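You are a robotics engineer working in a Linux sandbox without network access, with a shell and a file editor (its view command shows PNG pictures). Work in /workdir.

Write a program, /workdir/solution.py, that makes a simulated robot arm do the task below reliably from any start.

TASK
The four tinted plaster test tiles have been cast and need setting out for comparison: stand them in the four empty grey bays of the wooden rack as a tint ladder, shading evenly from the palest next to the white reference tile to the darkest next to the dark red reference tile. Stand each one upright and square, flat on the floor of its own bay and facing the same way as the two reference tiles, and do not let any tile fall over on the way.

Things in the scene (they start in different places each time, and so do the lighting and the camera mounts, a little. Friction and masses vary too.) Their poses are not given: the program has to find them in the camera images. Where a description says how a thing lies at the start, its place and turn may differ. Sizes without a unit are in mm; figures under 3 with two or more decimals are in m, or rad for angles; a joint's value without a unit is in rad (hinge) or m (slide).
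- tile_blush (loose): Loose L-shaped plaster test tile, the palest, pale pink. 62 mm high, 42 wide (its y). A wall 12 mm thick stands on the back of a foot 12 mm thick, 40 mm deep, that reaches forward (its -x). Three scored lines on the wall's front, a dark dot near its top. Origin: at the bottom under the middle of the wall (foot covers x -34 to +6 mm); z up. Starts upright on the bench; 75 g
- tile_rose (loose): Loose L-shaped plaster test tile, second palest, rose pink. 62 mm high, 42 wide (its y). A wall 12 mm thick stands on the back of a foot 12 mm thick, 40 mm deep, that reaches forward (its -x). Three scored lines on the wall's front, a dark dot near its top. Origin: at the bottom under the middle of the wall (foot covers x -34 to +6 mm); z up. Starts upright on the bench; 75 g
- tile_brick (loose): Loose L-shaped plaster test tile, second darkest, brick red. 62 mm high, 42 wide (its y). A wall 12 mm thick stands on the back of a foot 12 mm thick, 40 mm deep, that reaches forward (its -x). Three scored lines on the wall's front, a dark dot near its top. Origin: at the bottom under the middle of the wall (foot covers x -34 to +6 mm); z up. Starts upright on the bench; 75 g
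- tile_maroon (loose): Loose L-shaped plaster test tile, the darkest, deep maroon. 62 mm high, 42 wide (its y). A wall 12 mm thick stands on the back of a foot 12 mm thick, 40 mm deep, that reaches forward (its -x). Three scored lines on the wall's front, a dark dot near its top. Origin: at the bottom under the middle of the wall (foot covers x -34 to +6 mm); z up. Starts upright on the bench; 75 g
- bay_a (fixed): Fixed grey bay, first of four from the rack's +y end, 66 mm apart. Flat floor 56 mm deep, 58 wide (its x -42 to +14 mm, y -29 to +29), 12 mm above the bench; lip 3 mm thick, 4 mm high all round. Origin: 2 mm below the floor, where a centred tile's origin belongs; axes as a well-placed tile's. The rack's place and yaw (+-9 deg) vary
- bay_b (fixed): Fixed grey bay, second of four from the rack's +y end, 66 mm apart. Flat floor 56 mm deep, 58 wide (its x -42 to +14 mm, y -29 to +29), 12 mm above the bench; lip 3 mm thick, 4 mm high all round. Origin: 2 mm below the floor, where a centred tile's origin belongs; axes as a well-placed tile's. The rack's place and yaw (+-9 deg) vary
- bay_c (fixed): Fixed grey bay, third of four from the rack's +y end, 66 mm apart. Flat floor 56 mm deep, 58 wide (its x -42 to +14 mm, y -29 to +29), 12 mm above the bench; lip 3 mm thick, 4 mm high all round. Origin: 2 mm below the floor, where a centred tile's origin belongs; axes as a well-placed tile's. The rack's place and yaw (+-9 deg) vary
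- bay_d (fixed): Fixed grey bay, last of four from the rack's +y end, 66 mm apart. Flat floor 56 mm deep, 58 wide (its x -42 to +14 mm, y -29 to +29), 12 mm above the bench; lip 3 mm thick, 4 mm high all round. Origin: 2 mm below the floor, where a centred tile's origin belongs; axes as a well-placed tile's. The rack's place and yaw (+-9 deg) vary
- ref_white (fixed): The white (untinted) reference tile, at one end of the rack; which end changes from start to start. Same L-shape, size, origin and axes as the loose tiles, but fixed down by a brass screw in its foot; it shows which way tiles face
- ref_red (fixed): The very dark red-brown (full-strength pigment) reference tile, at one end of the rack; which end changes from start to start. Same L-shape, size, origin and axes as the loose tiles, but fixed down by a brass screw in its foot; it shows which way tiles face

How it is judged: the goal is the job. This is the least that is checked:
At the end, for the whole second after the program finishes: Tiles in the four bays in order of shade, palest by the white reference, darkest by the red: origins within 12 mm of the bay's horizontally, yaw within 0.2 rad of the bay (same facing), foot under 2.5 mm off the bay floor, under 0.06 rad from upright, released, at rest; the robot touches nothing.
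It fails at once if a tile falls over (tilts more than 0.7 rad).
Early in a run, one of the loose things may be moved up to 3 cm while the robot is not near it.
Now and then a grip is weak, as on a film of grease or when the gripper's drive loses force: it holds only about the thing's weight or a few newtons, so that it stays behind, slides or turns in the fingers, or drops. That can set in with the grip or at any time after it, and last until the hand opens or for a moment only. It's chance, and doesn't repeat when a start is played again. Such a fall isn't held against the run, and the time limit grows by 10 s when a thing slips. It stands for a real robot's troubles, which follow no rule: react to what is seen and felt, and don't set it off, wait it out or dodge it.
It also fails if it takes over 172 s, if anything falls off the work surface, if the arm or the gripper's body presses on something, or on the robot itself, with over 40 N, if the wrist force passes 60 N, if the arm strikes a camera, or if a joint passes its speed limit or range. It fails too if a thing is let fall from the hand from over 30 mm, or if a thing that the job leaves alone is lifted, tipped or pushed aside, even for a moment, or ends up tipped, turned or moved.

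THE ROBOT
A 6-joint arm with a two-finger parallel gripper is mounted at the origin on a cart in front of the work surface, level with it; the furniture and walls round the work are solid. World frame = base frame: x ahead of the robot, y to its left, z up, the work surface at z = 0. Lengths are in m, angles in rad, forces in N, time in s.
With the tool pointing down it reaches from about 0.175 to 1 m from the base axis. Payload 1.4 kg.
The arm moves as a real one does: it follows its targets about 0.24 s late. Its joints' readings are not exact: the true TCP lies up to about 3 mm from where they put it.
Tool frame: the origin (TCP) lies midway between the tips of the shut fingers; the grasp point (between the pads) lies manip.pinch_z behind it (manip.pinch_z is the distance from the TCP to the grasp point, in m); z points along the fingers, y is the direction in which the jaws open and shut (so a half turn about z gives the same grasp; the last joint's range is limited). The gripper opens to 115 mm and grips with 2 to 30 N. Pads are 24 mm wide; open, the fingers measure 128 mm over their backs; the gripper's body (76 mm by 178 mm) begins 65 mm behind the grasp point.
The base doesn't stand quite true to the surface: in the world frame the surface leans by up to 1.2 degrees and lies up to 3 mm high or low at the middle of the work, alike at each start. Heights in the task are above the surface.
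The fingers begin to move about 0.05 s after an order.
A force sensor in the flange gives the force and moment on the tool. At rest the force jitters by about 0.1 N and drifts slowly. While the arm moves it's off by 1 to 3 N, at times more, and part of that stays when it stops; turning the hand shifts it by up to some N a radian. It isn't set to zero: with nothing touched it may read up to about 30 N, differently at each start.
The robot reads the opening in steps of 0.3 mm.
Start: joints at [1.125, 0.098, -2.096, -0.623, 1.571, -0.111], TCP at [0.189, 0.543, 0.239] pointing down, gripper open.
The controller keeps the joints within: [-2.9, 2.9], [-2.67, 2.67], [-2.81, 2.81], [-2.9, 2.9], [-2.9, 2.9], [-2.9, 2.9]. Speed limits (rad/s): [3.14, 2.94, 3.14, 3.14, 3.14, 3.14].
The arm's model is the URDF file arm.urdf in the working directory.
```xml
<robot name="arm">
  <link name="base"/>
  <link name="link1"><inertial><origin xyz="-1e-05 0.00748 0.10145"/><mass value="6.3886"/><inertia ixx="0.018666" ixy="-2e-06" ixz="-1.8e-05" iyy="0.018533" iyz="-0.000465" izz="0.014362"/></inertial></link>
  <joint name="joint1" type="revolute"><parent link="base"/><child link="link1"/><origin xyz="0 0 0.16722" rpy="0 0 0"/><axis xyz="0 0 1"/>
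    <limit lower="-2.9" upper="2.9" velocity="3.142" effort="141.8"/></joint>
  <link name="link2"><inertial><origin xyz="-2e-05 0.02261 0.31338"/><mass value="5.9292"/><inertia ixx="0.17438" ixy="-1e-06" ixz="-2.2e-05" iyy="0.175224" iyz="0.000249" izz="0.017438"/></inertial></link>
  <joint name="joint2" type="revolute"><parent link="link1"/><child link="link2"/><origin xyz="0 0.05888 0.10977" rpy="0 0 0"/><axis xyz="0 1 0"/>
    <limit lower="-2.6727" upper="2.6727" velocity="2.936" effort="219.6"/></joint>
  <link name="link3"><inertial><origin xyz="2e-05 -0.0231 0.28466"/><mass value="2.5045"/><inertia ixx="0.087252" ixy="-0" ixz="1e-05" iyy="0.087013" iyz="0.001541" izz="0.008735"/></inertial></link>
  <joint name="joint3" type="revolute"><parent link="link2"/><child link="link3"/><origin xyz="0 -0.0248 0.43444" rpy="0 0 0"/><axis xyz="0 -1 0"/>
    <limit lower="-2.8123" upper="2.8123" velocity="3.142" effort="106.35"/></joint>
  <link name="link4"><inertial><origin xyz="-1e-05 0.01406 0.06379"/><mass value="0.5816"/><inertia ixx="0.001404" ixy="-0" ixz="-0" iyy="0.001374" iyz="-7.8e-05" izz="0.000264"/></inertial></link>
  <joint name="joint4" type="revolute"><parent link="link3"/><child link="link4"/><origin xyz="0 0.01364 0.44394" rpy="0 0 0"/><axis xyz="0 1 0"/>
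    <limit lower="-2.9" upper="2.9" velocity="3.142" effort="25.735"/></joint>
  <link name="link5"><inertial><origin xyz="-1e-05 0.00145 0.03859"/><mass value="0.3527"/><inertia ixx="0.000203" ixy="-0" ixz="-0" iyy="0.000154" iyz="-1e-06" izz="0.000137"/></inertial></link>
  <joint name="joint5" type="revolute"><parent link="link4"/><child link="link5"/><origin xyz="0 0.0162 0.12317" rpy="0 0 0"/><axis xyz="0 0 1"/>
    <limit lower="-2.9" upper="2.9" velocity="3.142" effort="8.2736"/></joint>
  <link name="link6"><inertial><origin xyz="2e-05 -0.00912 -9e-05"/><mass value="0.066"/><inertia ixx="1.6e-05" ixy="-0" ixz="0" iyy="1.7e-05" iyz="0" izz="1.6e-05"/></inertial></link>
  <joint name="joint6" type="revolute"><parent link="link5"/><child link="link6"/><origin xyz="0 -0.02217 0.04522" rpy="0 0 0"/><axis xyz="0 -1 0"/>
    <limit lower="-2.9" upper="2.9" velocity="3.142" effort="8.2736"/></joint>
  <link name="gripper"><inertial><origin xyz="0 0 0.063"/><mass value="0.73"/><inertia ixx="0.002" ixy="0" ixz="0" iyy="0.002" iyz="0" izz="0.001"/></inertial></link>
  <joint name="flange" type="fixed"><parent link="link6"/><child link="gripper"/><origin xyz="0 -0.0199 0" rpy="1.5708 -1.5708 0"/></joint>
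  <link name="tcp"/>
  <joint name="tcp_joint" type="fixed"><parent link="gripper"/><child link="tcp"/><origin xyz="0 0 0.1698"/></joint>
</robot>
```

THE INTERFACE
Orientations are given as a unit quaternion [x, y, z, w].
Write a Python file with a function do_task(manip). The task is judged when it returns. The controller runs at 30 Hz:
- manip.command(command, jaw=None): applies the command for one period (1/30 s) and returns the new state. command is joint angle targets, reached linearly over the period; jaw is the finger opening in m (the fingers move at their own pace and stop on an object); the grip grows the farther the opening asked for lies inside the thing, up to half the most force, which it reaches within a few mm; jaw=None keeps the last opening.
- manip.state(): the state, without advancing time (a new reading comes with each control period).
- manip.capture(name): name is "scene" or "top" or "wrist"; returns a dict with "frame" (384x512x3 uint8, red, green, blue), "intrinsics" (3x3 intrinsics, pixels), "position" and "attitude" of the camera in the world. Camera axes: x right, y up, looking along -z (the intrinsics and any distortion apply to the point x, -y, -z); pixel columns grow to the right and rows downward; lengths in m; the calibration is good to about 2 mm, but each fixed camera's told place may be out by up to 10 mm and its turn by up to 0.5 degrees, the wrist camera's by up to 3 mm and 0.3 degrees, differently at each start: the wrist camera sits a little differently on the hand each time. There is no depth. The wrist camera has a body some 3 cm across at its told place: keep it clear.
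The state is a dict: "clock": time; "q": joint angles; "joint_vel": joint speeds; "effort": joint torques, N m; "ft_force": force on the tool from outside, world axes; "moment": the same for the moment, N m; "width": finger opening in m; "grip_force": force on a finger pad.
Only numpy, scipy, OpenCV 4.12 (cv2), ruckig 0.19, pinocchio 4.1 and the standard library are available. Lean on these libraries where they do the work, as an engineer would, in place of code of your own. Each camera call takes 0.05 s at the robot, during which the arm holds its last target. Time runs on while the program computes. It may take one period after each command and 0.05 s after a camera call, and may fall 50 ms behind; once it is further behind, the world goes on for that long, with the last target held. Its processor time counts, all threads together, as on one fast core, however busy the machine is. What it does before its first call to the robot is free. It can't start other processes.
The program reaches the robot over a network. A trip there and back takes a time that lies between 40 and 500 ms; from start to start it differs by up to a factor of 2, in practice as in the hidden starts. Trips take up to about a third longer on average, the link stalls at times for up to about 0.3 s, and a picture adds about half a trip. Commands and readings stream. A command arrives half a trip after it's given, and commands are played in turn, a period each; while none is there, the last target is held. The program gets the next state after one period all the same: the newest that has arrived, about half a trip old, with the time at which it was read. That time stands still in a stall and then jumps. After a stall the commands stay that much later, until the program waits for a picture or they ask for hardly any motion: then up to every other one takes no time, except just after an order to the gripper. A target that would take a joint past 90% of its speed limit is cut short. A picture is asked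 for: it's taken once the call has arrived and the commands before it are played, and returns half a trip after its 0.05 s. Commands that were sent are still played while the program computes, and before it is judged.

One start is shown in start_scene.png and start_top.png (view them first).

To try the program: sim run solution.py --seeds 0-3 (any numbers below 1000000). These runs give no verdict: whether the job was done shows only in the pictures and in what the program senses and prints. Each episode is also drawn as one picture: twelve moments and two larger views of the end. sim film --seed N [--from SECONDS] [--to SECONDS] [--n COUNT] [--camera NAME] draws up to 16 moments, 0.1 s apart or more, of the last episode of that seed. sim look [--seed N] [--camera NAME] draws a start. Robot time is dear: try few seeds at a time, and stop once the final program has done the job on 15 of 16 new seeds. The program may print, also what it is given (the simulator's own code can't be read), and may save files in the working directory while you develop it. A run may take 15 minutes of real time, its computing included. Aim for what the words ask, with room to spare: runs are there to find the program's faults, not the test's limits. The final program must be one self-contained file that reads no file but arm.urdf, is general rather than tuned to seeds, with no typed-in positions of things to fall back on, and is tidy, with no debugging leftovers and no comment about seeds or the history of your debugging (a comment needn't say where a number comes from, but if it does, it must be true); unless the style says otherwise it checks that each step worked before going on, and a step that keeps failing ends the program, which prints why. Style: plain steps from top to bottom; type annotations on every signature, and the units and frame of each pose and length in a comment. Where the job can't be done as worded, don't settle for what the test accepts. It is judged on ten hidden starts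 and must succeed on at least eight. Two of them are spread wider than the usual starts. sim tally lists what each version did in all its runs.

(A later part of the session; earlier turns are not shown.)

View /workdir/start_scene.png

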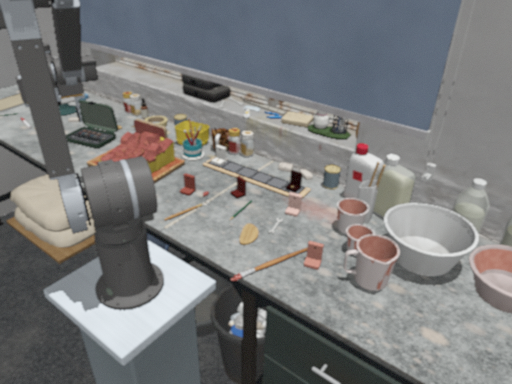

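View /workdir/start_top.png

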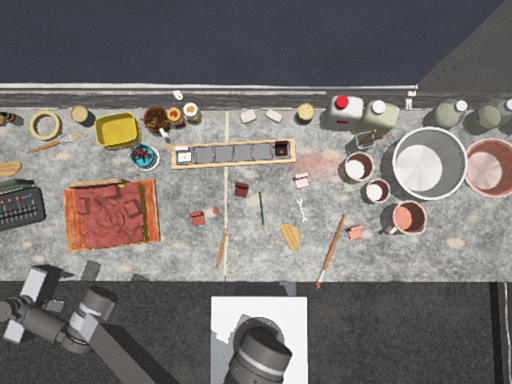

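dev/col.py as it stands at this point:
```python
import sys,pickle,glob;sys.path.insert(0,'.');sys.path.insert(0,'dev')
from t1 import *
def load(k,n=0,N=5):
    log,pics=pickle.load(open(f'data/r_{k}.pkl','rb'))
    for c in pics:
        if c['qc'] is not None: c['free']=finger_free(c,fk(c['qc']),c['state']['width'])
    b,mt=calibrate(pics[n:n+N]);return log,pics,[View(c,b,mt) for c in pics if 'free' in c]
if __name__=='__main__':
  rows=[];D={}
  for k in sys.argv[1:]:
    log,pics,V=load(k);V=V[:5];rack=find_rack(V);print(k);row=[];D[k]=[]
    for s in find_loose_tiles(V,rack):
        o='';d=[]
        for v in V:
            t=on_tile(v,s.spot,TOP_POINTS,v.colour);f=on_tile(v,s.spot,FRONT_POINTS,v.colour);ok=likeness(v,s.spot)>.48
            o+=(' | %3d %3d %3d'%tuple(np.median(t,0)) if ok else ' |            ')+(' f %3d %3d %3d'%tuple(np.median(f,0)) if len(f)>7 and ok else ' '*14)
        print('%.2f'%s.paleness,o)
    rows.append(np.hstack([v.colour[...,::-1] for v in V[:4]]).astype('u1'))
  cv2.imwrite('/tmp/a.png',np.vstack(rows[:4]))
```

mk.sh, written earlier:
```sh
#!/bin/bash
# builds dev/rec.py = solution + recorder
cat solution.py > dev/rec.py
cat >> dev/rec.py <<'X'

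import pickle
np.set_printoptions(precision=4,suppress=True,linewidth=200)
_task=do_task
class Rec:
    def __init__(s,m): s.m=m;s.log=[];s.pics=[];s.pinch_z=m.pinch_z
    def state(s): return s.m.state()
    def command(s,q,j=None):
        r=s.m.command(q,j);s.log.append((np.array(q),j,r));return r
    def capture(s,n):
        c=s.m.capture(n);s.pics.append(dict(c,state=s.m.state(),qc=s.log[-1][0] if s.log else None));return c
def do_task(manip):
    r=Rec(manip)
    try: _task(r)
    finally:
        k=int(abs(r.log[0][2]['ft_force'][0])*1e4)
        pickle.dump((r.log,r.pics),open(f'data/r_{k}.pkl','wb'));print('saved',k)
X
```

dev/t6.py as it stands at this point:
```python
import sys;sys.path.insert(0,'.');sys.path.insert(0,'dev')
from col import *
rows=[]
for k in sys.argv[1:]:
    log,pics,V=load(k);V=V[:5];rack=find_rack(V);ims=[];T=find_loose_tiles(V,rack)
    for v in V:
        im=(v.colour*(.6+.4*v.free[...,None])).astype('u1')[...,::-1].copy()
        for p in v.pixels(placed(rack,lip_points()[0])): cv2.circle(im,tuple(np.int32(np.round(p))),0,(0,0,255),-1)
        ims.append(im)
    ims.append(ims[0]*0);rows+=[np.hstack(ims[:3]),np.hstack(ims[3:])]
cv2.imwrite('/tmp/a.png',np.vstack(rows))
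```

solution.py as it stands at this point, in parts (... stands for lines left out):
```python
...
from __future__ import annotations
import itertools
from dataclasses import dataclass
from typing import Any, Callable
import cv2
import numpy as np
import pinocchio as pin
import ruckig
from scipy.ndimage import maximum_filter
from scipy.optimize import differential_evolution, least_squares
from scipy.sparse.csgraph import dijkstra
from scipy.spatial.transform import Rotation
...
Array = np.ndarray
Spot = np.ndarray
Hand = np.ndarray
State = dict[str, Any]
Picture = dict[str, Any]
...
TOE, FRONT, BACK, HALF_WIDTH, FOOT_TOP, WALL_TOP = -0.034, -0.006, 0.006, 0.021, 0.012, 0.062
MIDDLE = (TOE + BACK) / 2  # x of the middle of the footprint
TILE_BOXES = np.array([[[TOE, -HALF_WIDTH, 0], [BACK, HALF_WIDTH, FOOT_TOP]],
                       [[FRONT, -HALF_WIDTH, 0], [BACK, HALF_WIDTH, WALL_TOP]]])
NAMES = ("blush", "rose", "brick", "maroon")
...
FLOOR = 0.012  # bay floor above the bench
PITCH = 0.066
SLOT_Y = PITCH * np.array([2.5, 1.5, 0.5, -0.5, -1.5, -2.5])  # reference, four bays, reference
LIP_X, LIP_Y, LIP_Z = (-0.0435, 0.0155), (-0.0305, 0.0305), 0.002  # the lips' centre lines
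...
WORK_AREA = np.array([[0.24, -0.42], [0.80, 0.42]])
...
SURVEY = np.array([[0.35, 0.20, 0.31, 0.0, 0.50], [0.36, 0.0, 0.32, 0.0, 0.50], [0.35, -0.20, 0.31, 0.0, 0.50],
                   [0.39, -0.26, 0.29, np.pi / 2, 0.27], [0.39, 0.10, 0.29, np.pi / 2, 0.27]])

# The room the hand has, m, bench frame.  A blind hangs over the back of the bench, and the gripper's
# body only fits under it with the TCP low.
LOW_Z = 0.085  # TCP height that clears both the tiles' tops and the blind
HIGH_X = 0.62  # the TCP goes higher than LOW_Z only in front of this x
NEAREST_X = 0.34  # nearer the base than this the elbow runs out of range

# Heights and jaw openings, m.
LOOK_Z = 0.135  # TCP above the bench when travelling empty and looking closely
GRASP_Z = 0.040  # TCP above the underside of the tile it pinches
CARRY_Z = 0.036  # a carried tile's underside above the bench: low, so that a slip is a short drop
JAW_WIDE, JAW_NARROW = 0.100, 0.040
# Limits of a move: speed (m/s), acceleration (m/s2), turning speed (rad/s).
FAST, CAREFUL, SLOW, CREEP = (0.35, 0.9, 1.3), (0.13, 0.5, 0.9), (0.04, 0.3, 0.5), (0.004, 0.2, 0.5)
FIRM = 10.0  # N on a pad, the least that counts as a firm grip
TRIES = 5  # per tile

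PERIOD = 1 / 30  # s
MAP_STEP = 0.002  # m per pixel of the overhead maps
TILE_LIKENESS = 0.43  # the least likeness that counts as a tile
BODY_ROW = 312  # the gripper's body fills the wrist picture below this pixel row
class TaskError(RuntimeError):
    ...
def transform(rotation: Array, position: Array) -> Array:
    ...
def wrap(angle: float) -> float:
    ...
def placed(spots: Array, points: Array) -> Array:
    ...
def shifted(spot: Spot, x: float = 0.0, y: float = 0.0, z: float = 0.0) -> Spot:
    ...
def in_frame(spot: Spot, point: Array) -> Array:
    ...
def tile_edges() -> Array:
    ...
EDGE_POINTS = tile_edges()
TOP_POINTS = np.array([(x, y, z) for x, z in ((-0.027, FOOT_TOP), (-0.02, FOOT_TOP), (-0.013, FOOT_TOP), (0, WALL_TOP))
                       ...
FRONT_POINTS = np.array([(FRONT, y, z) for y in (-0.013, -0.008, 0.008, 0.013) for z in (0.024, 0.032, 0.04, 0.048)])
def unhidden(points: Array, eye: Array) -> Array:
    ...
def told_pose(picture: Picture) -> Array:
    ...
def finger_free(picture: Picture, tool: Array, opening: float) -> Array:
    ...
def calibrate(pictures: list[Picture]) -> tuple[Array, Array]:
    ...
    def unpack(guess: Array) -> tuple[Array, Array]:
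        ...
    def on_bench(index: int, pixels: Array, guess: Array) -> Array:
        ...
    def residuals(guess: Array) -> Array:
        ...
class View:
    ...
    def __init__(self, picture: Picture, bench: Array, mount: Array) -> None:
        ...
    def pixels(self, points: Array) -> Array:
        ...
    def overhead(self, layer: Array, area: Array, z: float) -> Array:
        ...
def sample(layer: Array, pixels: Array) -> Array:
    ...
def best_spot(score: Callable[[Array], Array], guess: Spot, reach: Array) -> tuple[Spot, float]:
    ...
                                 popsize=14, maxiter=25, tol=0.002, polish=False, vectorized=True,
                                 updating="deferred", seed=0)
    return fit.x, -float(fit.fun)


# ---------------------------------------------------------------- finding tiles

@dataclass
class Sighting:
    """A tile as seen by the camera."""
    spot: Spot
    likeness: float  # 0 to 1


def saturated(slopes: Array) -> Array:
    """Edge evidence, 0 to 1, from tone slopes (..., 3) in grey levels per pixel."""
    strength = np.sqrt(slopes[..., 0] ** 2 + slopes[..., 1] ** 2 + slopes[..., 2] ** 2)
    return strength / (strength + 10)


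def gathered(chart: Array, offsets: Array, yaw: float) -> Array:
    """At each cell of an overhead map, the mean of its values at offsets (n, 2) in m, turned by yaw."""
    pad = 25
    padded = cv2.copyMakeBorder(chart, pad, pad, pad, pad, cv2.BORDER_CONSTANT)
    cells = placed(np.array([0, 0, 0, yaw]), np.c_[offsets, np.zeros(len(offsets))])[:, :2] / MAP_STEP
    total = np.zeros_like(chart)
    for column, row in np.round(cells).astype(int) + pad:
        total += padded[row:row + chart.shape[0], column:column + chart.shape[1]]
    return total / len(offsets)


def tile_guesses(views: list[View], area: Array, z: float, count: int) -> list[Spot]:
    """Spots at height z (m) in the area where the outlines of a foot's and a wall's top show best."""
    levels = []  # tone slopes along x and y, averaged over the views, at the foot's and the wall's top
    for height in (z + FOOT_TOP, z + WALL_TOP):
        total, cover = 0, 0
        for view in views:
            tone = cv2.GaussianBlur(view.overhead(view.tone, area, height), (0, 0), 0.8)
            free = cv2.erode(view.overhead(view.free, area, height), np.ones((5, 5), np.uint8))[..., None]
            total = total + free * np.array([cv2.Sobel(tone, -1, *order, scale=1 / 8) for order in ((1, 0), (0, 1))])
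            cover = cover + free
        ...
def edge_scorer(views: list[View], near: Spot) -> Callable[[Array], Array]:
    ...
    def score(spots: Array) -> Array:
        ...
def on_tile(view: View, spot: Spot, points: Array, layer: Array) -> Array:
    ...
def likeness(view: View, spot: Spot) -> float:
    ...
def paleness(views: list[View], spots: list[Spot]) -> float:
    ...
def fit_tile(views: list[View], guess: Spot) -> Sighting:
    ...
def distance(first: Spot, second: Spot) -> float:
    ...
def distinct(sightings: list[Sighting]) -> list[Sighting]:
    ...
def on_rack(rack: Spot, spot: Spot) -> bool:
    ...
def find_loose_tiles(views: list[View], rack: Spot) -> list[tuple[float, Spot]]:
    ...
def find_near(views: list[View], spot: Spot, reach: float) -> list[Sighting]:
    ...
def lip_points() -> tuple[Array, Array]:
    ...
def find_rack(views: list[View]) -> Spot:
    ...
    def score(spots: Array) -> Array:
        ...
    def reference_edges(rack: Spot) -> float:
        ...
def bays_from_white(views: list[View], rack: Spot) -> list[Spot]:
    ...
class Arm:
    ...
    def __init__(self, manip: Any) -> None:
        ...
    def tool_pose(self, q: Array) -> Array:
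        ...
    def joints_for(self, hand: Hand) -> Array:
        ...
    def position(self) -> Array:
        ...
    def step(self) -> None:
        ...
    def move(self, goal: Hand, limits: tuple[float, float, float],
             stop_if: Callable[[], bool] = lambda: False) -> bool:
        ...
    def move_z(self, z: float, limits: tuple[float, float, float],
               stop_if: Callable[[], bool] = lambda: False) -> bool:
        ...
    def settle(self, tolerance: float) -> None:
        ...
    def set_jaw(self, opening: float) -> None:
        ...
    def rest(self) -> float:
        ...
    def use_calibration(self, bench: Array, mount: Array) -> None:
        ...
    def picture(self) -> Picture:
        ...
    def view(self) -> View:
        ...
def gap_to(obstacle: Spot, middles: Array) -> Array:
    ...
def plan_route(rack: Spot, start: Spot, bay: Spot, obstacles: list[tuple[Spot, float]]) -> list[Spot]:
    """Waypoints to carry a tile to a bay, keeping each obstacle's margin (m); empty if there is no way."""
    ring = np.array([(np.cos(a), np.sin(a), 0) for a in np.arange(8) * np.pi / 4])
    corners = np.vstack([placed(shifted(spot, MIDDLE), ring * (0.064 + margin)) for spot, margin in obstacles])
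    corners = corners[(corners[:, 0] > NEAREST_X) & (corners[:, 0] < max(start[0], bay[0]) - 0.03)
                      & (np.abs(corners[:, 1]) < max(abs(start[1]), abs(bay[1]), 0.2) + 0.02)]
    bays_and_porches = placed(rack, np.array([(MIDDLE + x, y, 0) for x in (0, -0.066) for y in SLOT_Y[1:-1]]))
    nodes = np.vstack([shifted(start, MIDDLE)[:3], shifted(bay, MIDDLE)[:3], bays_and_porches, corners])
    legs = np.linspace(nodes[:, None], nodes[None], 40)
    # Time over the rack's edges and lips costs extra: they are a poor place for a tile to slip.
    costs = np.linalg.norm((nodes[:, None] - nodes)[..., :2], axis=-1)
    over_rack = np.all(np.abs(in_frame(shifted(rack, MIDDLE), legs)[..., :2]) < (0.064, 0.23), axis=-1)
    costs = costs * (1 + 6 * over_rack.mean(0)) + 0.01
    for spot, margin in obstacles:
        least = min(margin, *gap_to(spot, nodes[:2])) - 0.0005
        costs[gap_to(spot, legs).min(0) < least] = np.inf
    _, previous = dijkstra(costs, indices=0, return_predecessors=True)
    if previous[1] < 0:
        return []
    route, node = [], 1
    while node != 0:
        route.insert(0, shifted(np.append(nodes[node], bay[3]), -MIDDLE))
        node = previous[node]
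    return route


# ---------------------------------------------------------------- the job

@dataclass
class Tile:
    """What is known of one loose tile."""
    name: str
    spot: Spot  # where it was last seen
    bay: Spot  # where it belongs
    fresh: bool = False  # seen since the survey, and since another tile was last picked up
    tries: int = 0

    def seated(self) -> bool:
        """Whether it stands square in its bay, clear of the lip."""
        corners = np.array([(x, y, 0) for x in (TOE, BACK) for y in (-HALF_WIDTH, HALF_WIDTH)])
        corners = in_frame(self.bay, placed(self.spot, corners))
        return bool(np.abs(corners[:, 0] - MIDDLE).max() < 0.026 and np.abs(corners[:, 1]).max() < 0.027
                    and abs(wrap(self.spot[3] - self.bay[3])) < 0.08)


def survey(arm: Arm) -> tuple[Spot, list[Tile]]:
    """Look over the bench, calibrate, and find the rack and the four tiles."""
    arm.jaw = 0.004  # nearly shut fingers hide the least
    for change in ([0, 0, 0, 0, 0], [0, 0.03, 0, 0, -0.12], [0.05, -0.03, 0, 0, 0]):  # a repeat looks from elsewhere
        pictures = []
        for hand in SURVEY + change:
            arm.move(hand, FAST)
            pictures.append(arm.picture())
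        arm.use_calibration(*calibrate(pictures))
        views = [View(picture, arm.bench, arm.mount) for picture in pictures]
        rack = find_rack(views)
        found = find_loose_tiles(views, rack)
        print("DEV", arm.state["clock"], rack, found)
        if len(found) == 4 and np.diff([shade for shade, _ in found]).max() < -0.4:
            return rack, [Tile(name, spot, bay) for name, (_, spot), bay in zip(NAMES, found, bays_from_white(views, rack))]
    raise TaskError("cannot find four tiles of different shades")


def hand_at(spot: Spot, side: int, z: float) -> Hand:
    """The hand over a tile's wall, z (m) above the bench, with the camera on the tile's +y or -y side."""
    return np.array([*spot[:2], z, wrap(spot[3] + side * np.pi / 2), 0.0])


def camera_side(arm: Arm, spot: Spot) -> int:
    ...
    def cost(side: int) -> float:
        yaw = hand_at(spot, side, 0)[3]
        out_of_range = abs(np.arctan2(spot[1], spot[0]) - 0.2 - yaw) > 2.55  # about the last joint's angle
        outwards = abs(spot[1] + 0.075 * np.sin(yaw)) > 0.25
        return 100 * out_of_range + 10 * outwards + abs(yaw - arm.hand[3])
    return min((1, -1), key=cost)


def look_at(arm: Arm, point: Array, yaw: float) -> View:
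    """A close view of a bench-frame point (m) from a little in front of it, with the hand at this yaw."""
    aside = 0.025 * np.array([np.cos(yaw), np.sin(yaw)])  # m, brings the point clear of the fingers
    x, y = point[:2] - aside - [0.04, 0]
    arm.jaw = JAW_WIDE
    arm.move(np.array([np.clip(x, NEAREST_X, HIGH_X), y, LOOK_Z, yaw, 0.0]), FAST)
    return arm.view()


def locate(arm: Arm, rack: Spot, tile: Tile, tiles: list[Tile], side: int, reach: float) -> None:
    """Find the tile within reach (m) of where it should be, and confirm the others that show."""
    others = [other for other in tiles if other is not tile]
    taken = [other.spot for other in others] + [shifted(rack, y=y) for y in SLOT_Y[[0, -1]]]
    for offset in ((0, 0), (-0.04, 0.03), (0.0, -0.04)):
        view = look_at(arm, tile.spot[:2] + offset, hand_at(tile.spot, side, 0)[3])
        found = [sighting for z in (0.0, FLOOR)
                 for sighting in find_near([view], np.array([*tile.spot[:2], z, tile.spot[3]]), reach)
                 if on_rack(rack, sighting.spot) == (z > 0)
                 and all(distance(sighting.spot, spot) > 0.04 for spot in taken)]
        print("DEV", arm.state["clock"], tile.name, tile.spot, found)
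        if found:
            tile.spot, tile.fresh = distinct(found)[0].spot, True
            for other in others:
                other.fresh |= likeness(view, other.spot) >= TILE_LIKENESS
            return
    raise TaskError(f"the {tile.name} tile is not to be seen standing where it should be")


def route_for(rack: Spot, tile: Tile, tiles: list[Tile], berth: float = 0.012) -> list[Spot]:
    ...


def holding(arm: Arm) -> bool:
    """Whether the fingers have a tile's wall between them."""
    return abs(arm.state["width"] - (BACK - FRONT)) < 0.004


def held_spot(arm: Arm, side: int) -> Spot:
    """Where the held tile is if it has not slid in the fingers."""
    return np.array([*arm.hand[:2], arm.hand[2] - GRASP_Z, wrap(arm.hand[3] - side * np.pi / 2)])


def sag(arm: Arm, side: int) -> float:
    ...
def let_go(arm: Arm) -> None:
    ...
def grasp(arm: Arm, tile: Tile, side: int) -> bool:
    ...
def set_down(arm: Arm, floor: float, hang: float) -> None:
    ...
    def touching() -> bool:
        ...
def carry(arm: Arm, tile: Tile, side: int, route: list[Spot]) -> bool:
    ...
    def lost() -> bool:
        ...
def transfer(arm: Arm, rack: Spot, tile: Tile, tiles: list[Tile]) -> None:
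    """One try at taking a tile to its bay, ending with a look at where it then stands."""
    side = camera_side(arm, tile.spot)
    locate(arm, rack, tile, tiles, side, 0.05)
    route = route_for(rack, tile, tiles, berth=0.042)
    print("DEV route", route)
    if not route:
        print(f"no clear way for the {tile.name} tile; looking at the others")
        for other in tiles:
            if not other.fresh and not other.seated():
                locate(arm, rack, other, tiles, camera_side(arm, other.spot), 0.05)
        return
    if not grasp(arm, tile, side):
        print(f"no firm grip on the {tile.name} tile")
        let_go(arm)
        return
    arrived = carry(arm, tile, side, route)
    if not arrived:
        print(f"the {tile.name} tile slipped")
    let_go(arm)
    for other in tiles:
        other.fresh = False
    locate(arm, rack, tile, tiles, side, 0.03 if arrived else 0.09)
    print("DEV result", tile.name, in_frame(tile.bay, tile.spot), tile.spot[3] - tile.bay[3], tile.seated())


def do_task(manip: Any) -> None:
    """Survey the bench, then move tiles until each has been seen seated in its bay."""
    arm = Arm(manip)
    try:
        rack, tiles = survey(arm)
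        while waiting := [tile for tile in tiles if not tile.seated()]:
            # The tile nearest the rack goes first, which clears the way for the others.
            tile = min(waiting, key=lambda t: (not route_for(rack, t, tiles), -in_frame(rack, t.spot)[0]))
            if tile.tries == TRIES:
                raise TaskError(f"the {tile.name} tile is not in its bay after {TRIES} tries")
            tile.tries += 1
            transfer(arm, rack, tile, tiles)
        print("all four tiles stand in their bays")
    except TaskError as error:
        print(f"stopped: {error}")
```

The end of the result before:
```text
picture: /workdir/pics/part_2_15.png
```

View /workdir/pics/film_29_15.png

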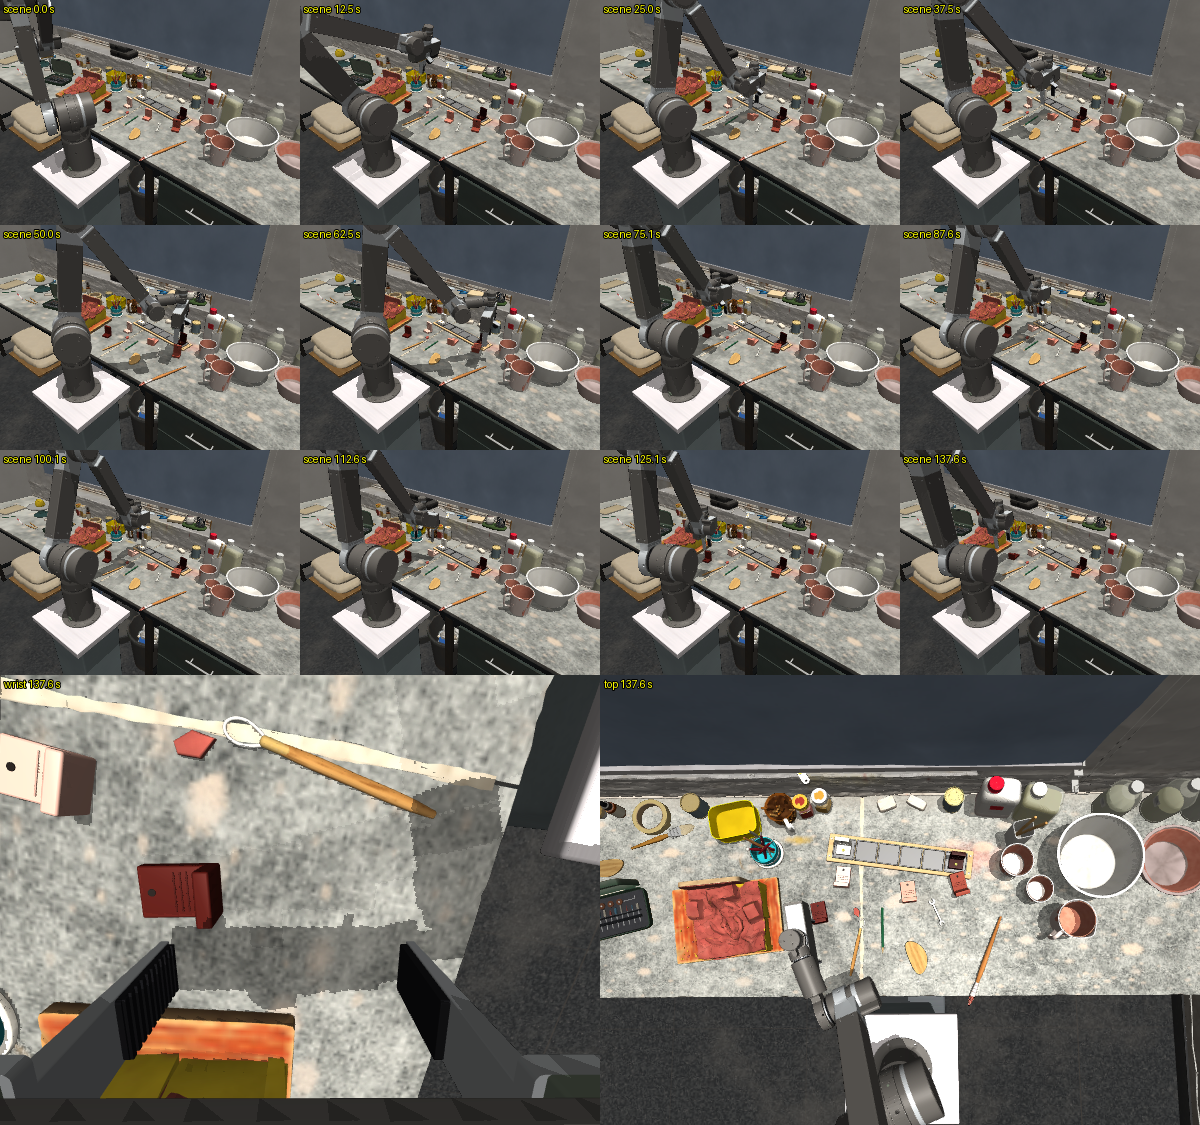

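```bash
cd /workdir; python3 -c "print()"
```

View /workdir/pics/part_2_15.png

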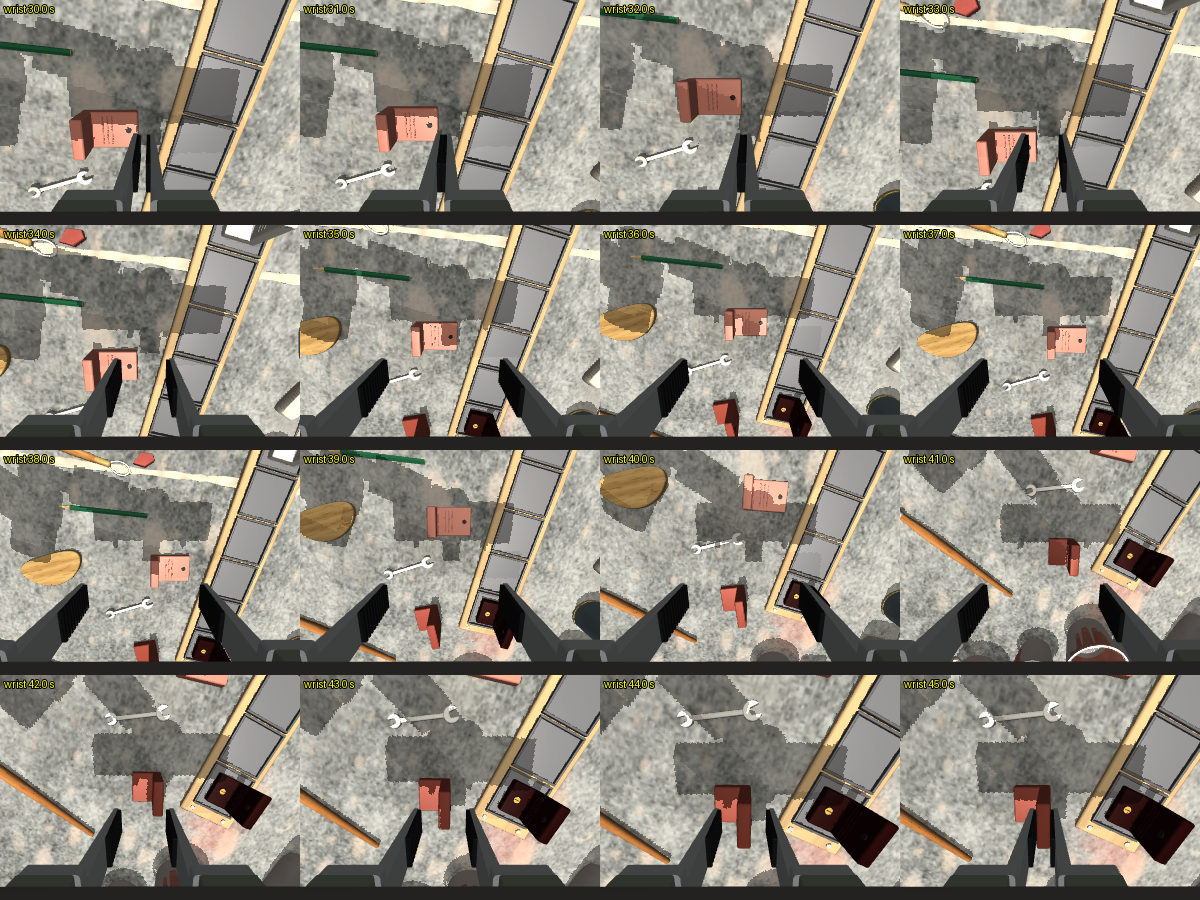

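```bash
cd /workdir; sim film --seed 15 --from 21.6 --to 23.1 --n 16 --camera wrist
```

View /workdir/pics/part_3_15.png

```text
picture: /workdir/pics/part_3_15.png
```

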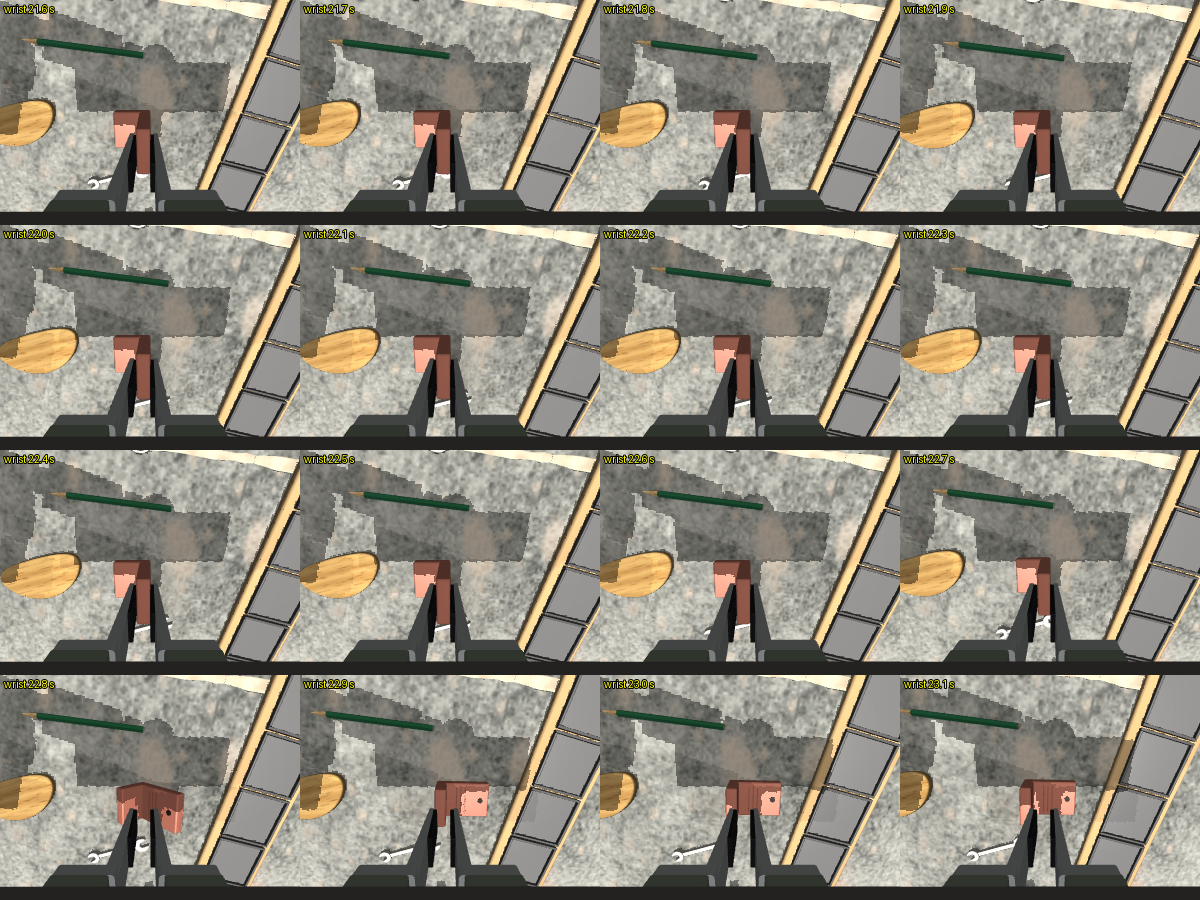

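```bash
cd /workdir; cat > dev/hm.py <<'E'
import sys;sys.path.insert(0,'.');sys.path.insert(0,'dev')
from col import *
import solution
log,pics,V=load(24351);V=V[:15]
def sweep(area,zs,step):
    solution.MAP_STEP=step;C=[]
    for z in zs:
        I=np.array([v.overhead(v.tone,area,z) for v in V]);F=np.array([v.overhead(v.free,area,z) for v in V])>.99
        I=np.array([i-cv2.GaussianBlur(i,(0,0),4) for i in I]);n=F.sum(0)[...,None]
        m=(I*F[...,None]).sum(0)/np.maximum(n,1);var=(((I-m)**2)*F[...,None]).sum(0)/np.maximum(n,1)
        C.append(cv2.GaussianBlur((m**2).sum(2).astype('f4'),(0,0),2)/(cv2.GaussianBlur(var.sum(2).astype('f4'),(0,0),2)+4)*(n[...,0]>2))
    C=np.array(C);return zs[C.argmax(0)],C.max(0),np.mean([v.overhead(v.colour,area,0) for v in V[1:2]],0)
out=[]
for zs,top in ((np.arange(-.004,.03,.001),.024),(np.arange(0,.2,.004),.16)):
    H,Q,im=sweep(np.array([[.22,-.55],[.82,.5]]),zs,.0015)
    c=cv2.applyColorMap((np.clip(H/top,0,1)*255).astype('u1'),cv2.COLORMAP_TURBO);c[Q<.9]=0
    c=np.ascontiguousarray(c.transpose(1,0,2)[::-1,::-1]);c=cv2.resize(c,None,fx=2,fy=2,interpolation=0)
    bar=cv2.applyColorMap(np.tile(np.linspace(0,255,c.shape[1]).astype('u1'),(30,1)),cv2.COLORMAP_TURBO)
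    for k in range(8): cv2.putText(bar,'|%.0f'%(top*1000*k/8),(int(k/8*c.shape[1]),22),0,.7,(255,255,255),2)
    out+=[c,bar]
cv2.imwrite('/tmp/a.png',np.vstack(out))
E
python3 - <<'E'
import pickle
print(len(pickle.load(open('/workdir/data/r_24351.pkl','rb'))[1]))
E
sed -i 's/V=V\[:15\]/V=V[:5]/' dev/hm.py; python3 dev/hm.py
```

View /tmp/a.png

```text
21
```

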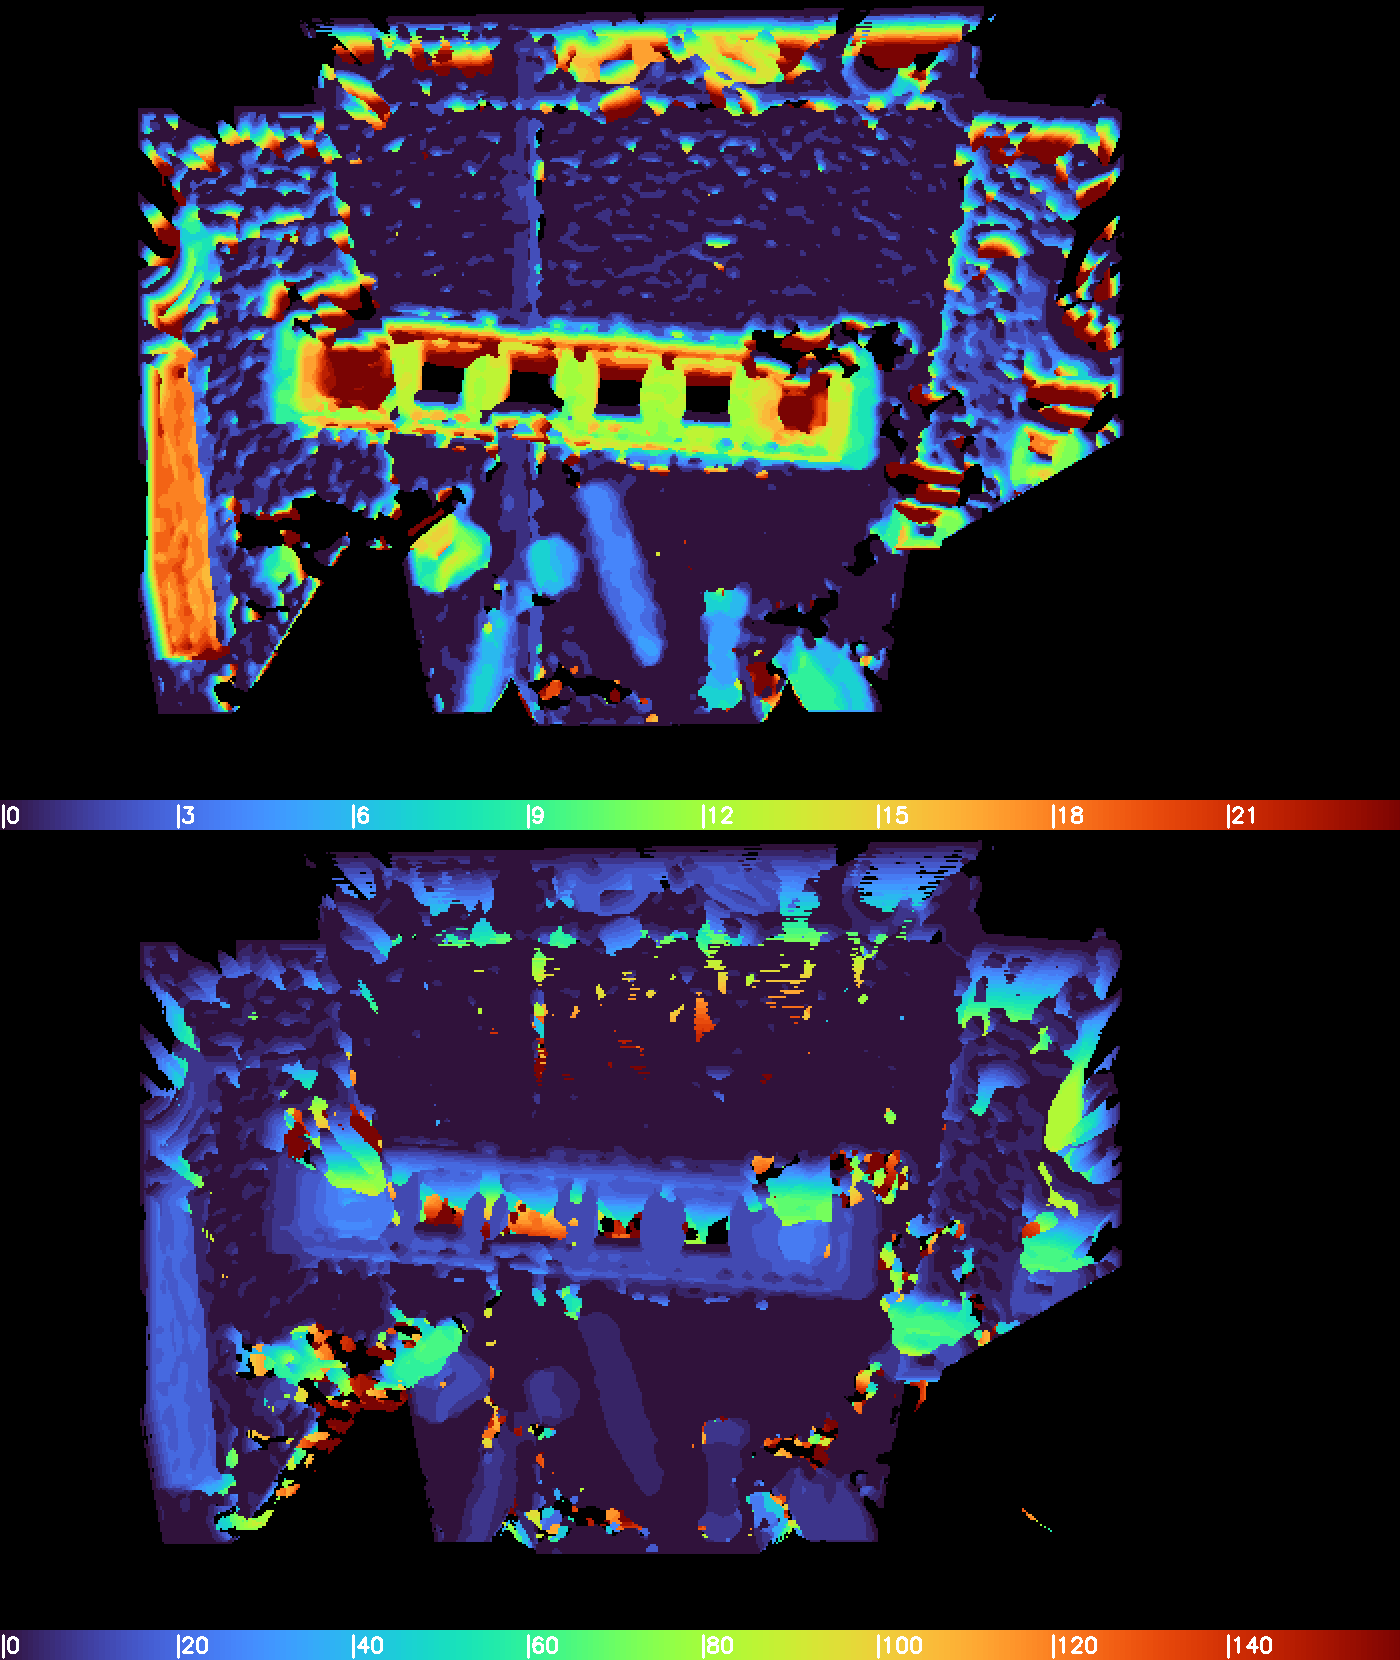

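```bash
cd /workdir; python3 - <<'E'
s=open('solution.py').read()
def rep(a,b,n=1):
    global s
    assert s.count(a)>=1,a
    s=s.replace(a,b)
def between(a,b,new):
    global s
    i=s.index(a);j=s.index(b,i);s=s[:i]+new+s[j:]
between("GRASP_Z = 0.040","JAW_WIDE,",'''# A dropped tile bounces onto its back.  Gripped deep and carried low, it lands still between the pads.
CARRY_Z = 0.023  # a carried tile's underside above the bench
DEEP_Z, SHALLOW_Z = 0.028, 0.040  # TCP above the underside of the tile it pinches
''')
rep("FAST, CAREFUL, SLOW, CREEP = (0.35, 0.9, 1.3), (0.13, 0.5, 0.9), (0.04, 0.3, 0.5), (0.004, 0.2, 0.5)",
"FAST, CAREFUL, LADEN = (0.35, 0.9, 1.3), (0.15, 0.5, 0.9), (0.08, 0.5, 0.8)\nSLOW, CREEP = (0.04, 0.3, 0.5), (0.004, 0.2, 0.5)")
rep("NEAREST_X =","CROWDED_Y = 0.25  # beyond +-this y stand mugs and jars, which the gripper's body has to stay above\nNEAREST_X =")
between("def hand_at","def look_at",'''@dataclass
class Grip:
    """How a tile's wall is pinched from above."""
    side: int  # +1 or -1: the camera is on the tile's +y or -y side
    z: float  # m, the TCP above the tile's underside

    def hand(self, spot: Spot, z: float) -> Hand:
        """The hand over the wall of a tile at the spot, with the TCP z (m) above the bench."""
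        return np.array([*spot[:2], z, wrap(spot[3] + self.side * np.pi / 2), 0.0])

    def spot(self, hand: Hand) -> Spot:
        """Where a tile held by the hand is, if it has not slid in the fingers."""
        return np.array([*hand[:2], hand[2] - self.z, wrap(hand[3] - self.side * np.pi / 2)])


def choose_grip(arm: Arm, spot: Spot) -> Grip:
    """A grip within the wrist's range that keeps the hand clear of the bench's crowded ends."""
    def cost(grip: Grip) -> float:
        yaw = grip.hand(spot, 0)[3]
        out_of_range = abs(np.arctan2(spot[1], spot[0]) - 0.2 - yaw) > 2.55  # about the last joint's angle
        camera_outwards = abs(spot[1] + 0.075 * np.sin(yaw)) > CROWDED_Y
        return 100 * out_of_range + 10 * camera_outwards + abs(yaw - arm.hand[3])

    z = SHALLOW_Z if abs(spot[1]) > CROWDED_Y else DEEP_Z
    return min((Grip(1, z), Grip(-1, z)), key=cost)


''')
rep("tiles: list[Tile], side: int, reach","tiles: list[Tile], reach")
rep("hand_at(tile.spot, side, 0)[3])","yaw)")
rep("    for offset in ((0, 0), (-0.04","    yaw = choose_grip(arm, tile.spot).hand(tile.spot, 0)[3]\n    for offset in ((0, 0), (-0.04")
between("def held_spot","def do_task",'''def firm(arm: Arm) -> bool:
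    """Whether the fingers have a tile's wall between them and press on it properly."""
    return holding(arm) and arm.state["grip_force"] > FIRM


def sag(arm: Arm, grip: Grip) -> float:
    """How far (m) the held tile is seen to hang below where it was gripped."""
    view, spot = arm.view(), grip.spot(arm.hand)
    view.free[:] = 1  # the telling edges, those of the wall's top, lie between the pads
    spots = np.array([shifted(spot, x=x, z=-z) for z in np.arange(-0.004, CARRY_Z, 0.0005)
                      for x in np.arange(-0.003, 0.0031, 0.0005)])
    scores = edge_scorer([view], spot)(spots)
    print("DEV sag", arm.state["clock"], in_frame(spot, spots[scores.argmax()]), scores.max(), arm.state["grip_force"])
    return max(float(spot[2] - spots[scores.argmax(), 2]), 0.0)


def grasp(arm: Arm, spot: Spot, grip: Grip) -> bool:
    """Pinch the wall of the tile at the spot; whether that gave a firm grip."""
    arm.jaw = JAW_NARROW
    if spot[0] > HIGH_X:
        arm.move_z(LOW_Z, CAREFUL)
    arm.move(grip.hand(spot, LOW_Z), CAREFUL)
    arm.settle(0.006)
    rest = arm.state["ft_force"][2]
    if not arm.move_z(spot[2] + grip.z, SLOW, lambda: arm.state["ft_force"][2] - rest > 6):
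        return False
    arm.settle(0.004)
    arm.set_jaw(0.0)
    return firm(arm)


def carry(arm: Arm, rack: Spot, route: list[Spot], grip: Grip) -> bool:
    """Lift the held tile and take it along the route; stop and return False if it is felt or seen to slip."""
    if not arm.move_z(CARRY_Z + grip.z, LADEN, lambda: not firm(arm)):
        return False
    for index, spot in enumerate(route):
        if (index == 0 or on_rack(rack, spot)) and (sag(arm, grip) > 0.007 or not firm(arm)):
            return False
        if not arm.move(grip.hand(spot, CARRY_Z + grip.z), LADEN, lambda: not firm(arm)):
            return False
    return True


def set_down(arm: Arm, grip: Grip, floor: float, hang: float) -> None:
    """Lower the held tile, which has slid down by hang (m), until the wrist feels the floor (m)."""
    def touching() -> bool:
        return arm.state["ft_force"][2] - rest > 2.5

    arm.settle(0.004)
    rest = arm.rest()
    if arm.move_z(min(floor + grip.z + hang + 0.002, arm.hand[2]), SLOW, touching):
        arm.move_z(floor + grip.z + max(hang - 0.008, -0.005), CREEP, touching)
    print("DEV set down", arm.state["clock"], arm.position()[2] - floor - grip.z, arm.state["ft_force"][2] - rest)
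    arm.move_z(arm.position()[2], SLOW)  # takes the load off before the fingers open
    arm.rest()


def let_go(arm: Arm) -> None:
    """Open the fingers, rise just clear of the tiles and back out from under the blind."""
    arm.set_jaw(JAW_NARROW)
    arm.move_z(LOW_Z, CAREFUL)
    arm.settle(0.006)
    arm.move(np.append(min(arm.hand[0], HIGH_X), arm.hand[1:]), FAST)


def transfer(arm: Arm, rack: Spot, tile: Tile, tiles: list[Tile]) -> None:
    """One try at taking a tile to its bay, ending with a look at where it then stands."""
    locate(arm, rack, tile, tiles, 0.05)
    if not route_for(rack, tile, tiles, berth=0.042):
        for other in tiles:
            if not other.fresh and not other.seated():
                locate(arm, rack, other, tiles, 0.05)
        locate(arm, rack, tile, tiles, 0.05)
    route = route_for(rack, tile, tiles)
    print("DEV route", route)
    if not route:
        print(f"no clear way for the {tile.name} tile")
        return
    grip = choose_grip(arm, tile.spot)
    if not grasp(arm, tile.spot, grip):
        print(f"no firm grip on the {tile.name} tile")
        let_go(arm)
        return
    arrived = carry(arm, rack, route, grip)
    if arrived:
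        set_down(arm, grip, FLOOR, 0.0)
    else:
        print(f"the {tile.name} tile is slipping: letting it stand, to grip it anew")
        hang = sag(arm, grip)
        if holding(arm):
            set_down(arm, grip, FLOOR if on_rack(rack, grip.spot(arm.hand)) else 0.0, hang)
    tile.spot = grip.spot(arm.hand)
    let_go(arm)
    locate(arm, rack, tile, tiles, 0.03 if arrived else 0.09)
    print("DEV result", tile.name, in_frame(tile.bay, tile.spot), tile.spot[3] - tile.bay[3], tile.seated())


''')
rep("    route = route_for(rack, tile, tiles)\n    print(\"DEV route\"","    route = route_for(rack, tile, tiles, berth=0.042)\n    print(\"DEV route\"")
rep("    fresh: bool = False  # seen since the survey, and since another tile was last picked up","    fresh: bool = False  # seen since the survey, and since a tile was last picked up")
rep("    tile.spot = grip.spot(arm.hand)\n","    tile.spot = grip.spot(arm.hand)\n    for other in tiles:\n        other.fresh = False\n")
open('solution.py','w').write(s)
E
cat > dev/inj.txt <<'X'

_carry=carry;INJ=dict(d=None,on=False,seen=[])
DIST=[[0.13,0.085,0.03,0.012],[0.05,0.10,0.065,0.02]]
def carry(arm,rack,route,grip):
    bay=route[-1]
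    if 'set' not in INJ: INJ['set']=DIST[int(rack[1]>0.0715)]
    key=round(bay[1],2);INJ['d']=INJ['set'].pop(0) if key not in INJ['seen'] else None;INJ['seen'].append(key)
    INJ['on']=False
    old=arm.step
    def step():
        if INJ['d'] and np.linalg.norm(arm.hand[:2]-bay[:2])<INJ['d'] and not INJ['on']:
            INJ['on']=True;INJ['k']=0;print('INJECT',INJ['d'],arm.state['clock'])
        if INJ['on'] and arm.jaw==0:
            INJ['k']+=1
            arm.state=arm.manip.command(arm.q,0.0126 if INJ['k']<6 else 0.0119)
        else:
            if INJ['on']: INJ['on']=False;INJ['d']=None
            Arm.step(arm)
    arm.step=step
    return _carry(arm,rack,route,grip)
X
cat > dev/inj.sh <<'E'
dev/mk.sh; cat dev/rec.py dev/inj.txt > dev/inj.py; sim run dev/inj.py --seeds $1 | sed 's/array//g; s/Sighting//g; s/\(\.[0-9]\{4\}\)[0-9]*/\1/g; s/spot=//g; s/  */ /g' | grep -v "cues\|route\|ends\|contrast"
E
bash dev/inj.sh 20,23
```

```text
seed 20: ran (37.42 s, 4.45 s of it while the program computed)
 peaks (forces smoothed over 0.04 s; joint_speed as a share of its limit): {'wrist_N': 18.36, 'joint_speed': 0.5}
 printed:
 DEV 12.6167 [ 0.6378 0.0728 0.012 -0.002 ] [(16.6699, ([0.4069, 0.1846, 0. , 0.2721])), (15.5497, ([ 0.4096, -0.1228, 0. , 0.3238])), (13.8421, ([0.517 , 0.2276, 0. , 0.0862])), (11.9154, ([ 0.3306, -0.3472, 0. , -0.3494]))]
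 DEV 19.2167 brick [0.517 0.2276 0. 0.0862] [(([0.5157, 0.2275, 0. , 0.0609]), likeness=0.7310)]
 DEV sag 24.375 [-0.0005 -0. 0.002 ] 0.5795 14.9889
 DEV sag 27.7167 [0. 0. 0.0035] 0.5524 14.9887
 INJECT 0.05 28.0417
 the brick tile is slipping: letting it stand, to grip it anew
 DEV sag 29.3667 [ 0.0015 0. -0.0075] 0.3417 17.5164
 DEV 32.6167 brick [ 0.6171 0.0398 0.023 -0.002 ] []
 DEV 34.1083 brick [ 0.6171 0.0398 0.023 -0.002 ] []
 DEV 35.8083 brick [ 0.6171 0.0398 0.023 -0.002 ] []
 stopped: the brick tile is not to be seen standing where it should be
 saved 96907
seed 23: ran (109.06 s, 4.36 s of it while the program computed)
 peaks (forces smoothed over 0.04 s; joint_speed as a share of its limit): {'wrist_N': 19.34, 'joint_speed': 0.43}
 printed:
 DEV 11.5583 [ 0.6315 0.0706 0.012 -0.1231] [(16.5202, ([ 0.529 , 0.0765, 0. , -0.1695])), (15.4818, ([ 0.5077, 0.185 , 0. , -0.3015])), (13.6858, ([ 0.5851, -0.2091, 0. , 0.286 ])), (11.2331, ([ 0.4759, -0.0002, 0. , 0.349 ]))]
 DEV 15.3583 brick [ 0.5851 -0.2091 0. 0.286 ] [(([ 0.5846, -0.208 , 0. , 0.3014]), likeness=0.6925)]
 DEV 17.65 blush [ 0.529 0.0765 0. -0.1695] [(([ 0.5282, 0.0767, 0. , -0.1586]), likeness=0.7238)]
 DEV 19.95 brick [ 0.5846 -0.208 0. 0.3014] [(([ 0.5847, -0.208 , 0. , 0.3037]), likeness=0.6903)]
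 DEV sag 24.925 [ 0. 0. -0.0025] 0.6465 14.9843
 INJECT 0.13 27.3583
 the brick tile is slipping: letting it stand, to grip it anew
 DEV sag 28.2917 [-0.001 0. -0.02 ] 0.7244 3.2476
 DEV set down 28.9917 0.0229 6.3227
 DEV 32.4667 brick [ 0.5455 -0.0389 0.023 -0.1231] [(([ 0.5459, -0.0394, 0. , -0.1105]), likeness=0.7745)]
 DEV result brick [-0.0714 -0.0867 -0.012 ] 0.0126 False
 DEV 33.5083 brick [ 0.5459 -0.0394 0. -0.1105] [(([ 0.5458, -0.0395, 0. , -0.113 ]), likeness=0.7782)]
 DEV sag 38.6 [-0.001 0. -0.0015] 0.7345 14.9864
 DEV sag 39.7333 [-0.0005 0. 0.001 ] 0.7201 14.9864
 DEV set down 43.3083 0.0002 6.3959
 DEV 47.2083 brick [ 0.6274 0.0379 0.0122 -0.1231] [(([ 0.6289, 0.0379, 0.012 , -0.1162]), likeness=0.7642)]
 DEV result brick [0.0015 0.0002 0. ] 0.0069 True
 DEV 48.9167 blush [ 0.5282 0.0767 0. -0.1586] [(([ 0.528 , 0.0767, 0. , -0.1578]), likeness=0.7253)]
 DEV sag 54.025 [-0.001 -0. 0. ] 0.7081 14.9879
 INJECT 0.085 54.8833
 the blush tile is slipping: letting it stand, to grip it anew
 DEV sag 56.1917 [-0.0005 -0. -0.016 ] 0.5511 3.2547
 DEV set down 56.8333 0.0228 3.0041
 DEV 62.7167 blush [ 0.5781 0.177 0.0228 -0.1231] [(([ 0.5781, 0.1727, 0. , -0.1298]), likeness=0.6926), (([ 0.6261, 0.16 , 0.012 , -0.0588]), likeness=0.4498)]
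 DEV result blush [-0.0656 -0.0042 -0.012 ] -0.0067 False
 DEV 63.675 blush [ 0.5781 0.1727 0. -0.1298] [(([ 0.5782, 0.1728, 0. , -0.1317]), likeness=0.6929)]
 DEV sag 68.5333 [ 0. 0. -0.0005] 0.6918 14.9876
 DEV set down 71.7417 0.0004 2.4635
 DEV 75.5333 blush [ 0.6436 0.1689 0.0125 -0.1231] [(([ 0.6457, 0.1686, 0.012 , -0.1347]), likeness=0.6512)]
 DEV result blush [ 0.0021 -0. 0. ] -0.0116 True
 DEV 77.375 rose [ 0.5077 0.185 0. -0.3015] [(([ 0.5065, 0.1847, 0. , -0.2982]), likeness=0.7664)]
 DEV sag 82.3083 [0. 0. 0.] 0.7262 14.9886
 DEV sag 84.1917 [0. 0. 0.0015] 0.7287 14.9888
 INJECT 0.03 84.7583
 the rose tile is slipping: letting it stand, to grip it anew
 DEV sag 85.875 [-0.0005 0. -0.009 ] 0.7439 3.6352
 DEV set down 87.6667 0.0071 3.9780
 DEV 91.5417 rose [ 0.6314 0.1039 0.0192 -0.1231] [(([ 0.633 , 0.102 , 0.012 , -0.1331]), likeness=0.7291)]
 DEV result rose [-0.0024 -0.0017 0. ] -0.0100 True
 DEV 93.6 maroon [ 0.4759 -0.0002 0. 0.349 ] [(([ 0.4763, -0.0005, 0. , 0.3843]), likeness=0.7116)]
 DEV sag 98.825 [ 0.0005 -0. 0.001 ] 0.5009 14.9905
 DEV sag 101.0833 [ 0.0005 -0. 0.002 ] 0.6177 14.9910
 INJECT 0.012 101.8833
 the maroon tile is slipping: letting it stand, to grip it anew
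 DEV sag 102.8583 [-0.0005 0. -0.0065] 0.6072 3.6364
 DEV set down 104.0333 0.0084 5.8379
 DEV 107.4333 maroon [ 0.6193 -0.0276 0.0205 -0.1231] [(([ 0.6211, -0.0278, 0.012 , -0.1312]), likeness=0.6685)]
 DEV result maroon [0.0018 0.0001 0. ] -0.0080 True
 all four tiles stand in their bays
 saved 117213
seed 20 drawn, picture: /workdir/pics/film_31_20.png
seed 23 drawn, picture: /workdir/pics/film_31_23.png
2 run
```

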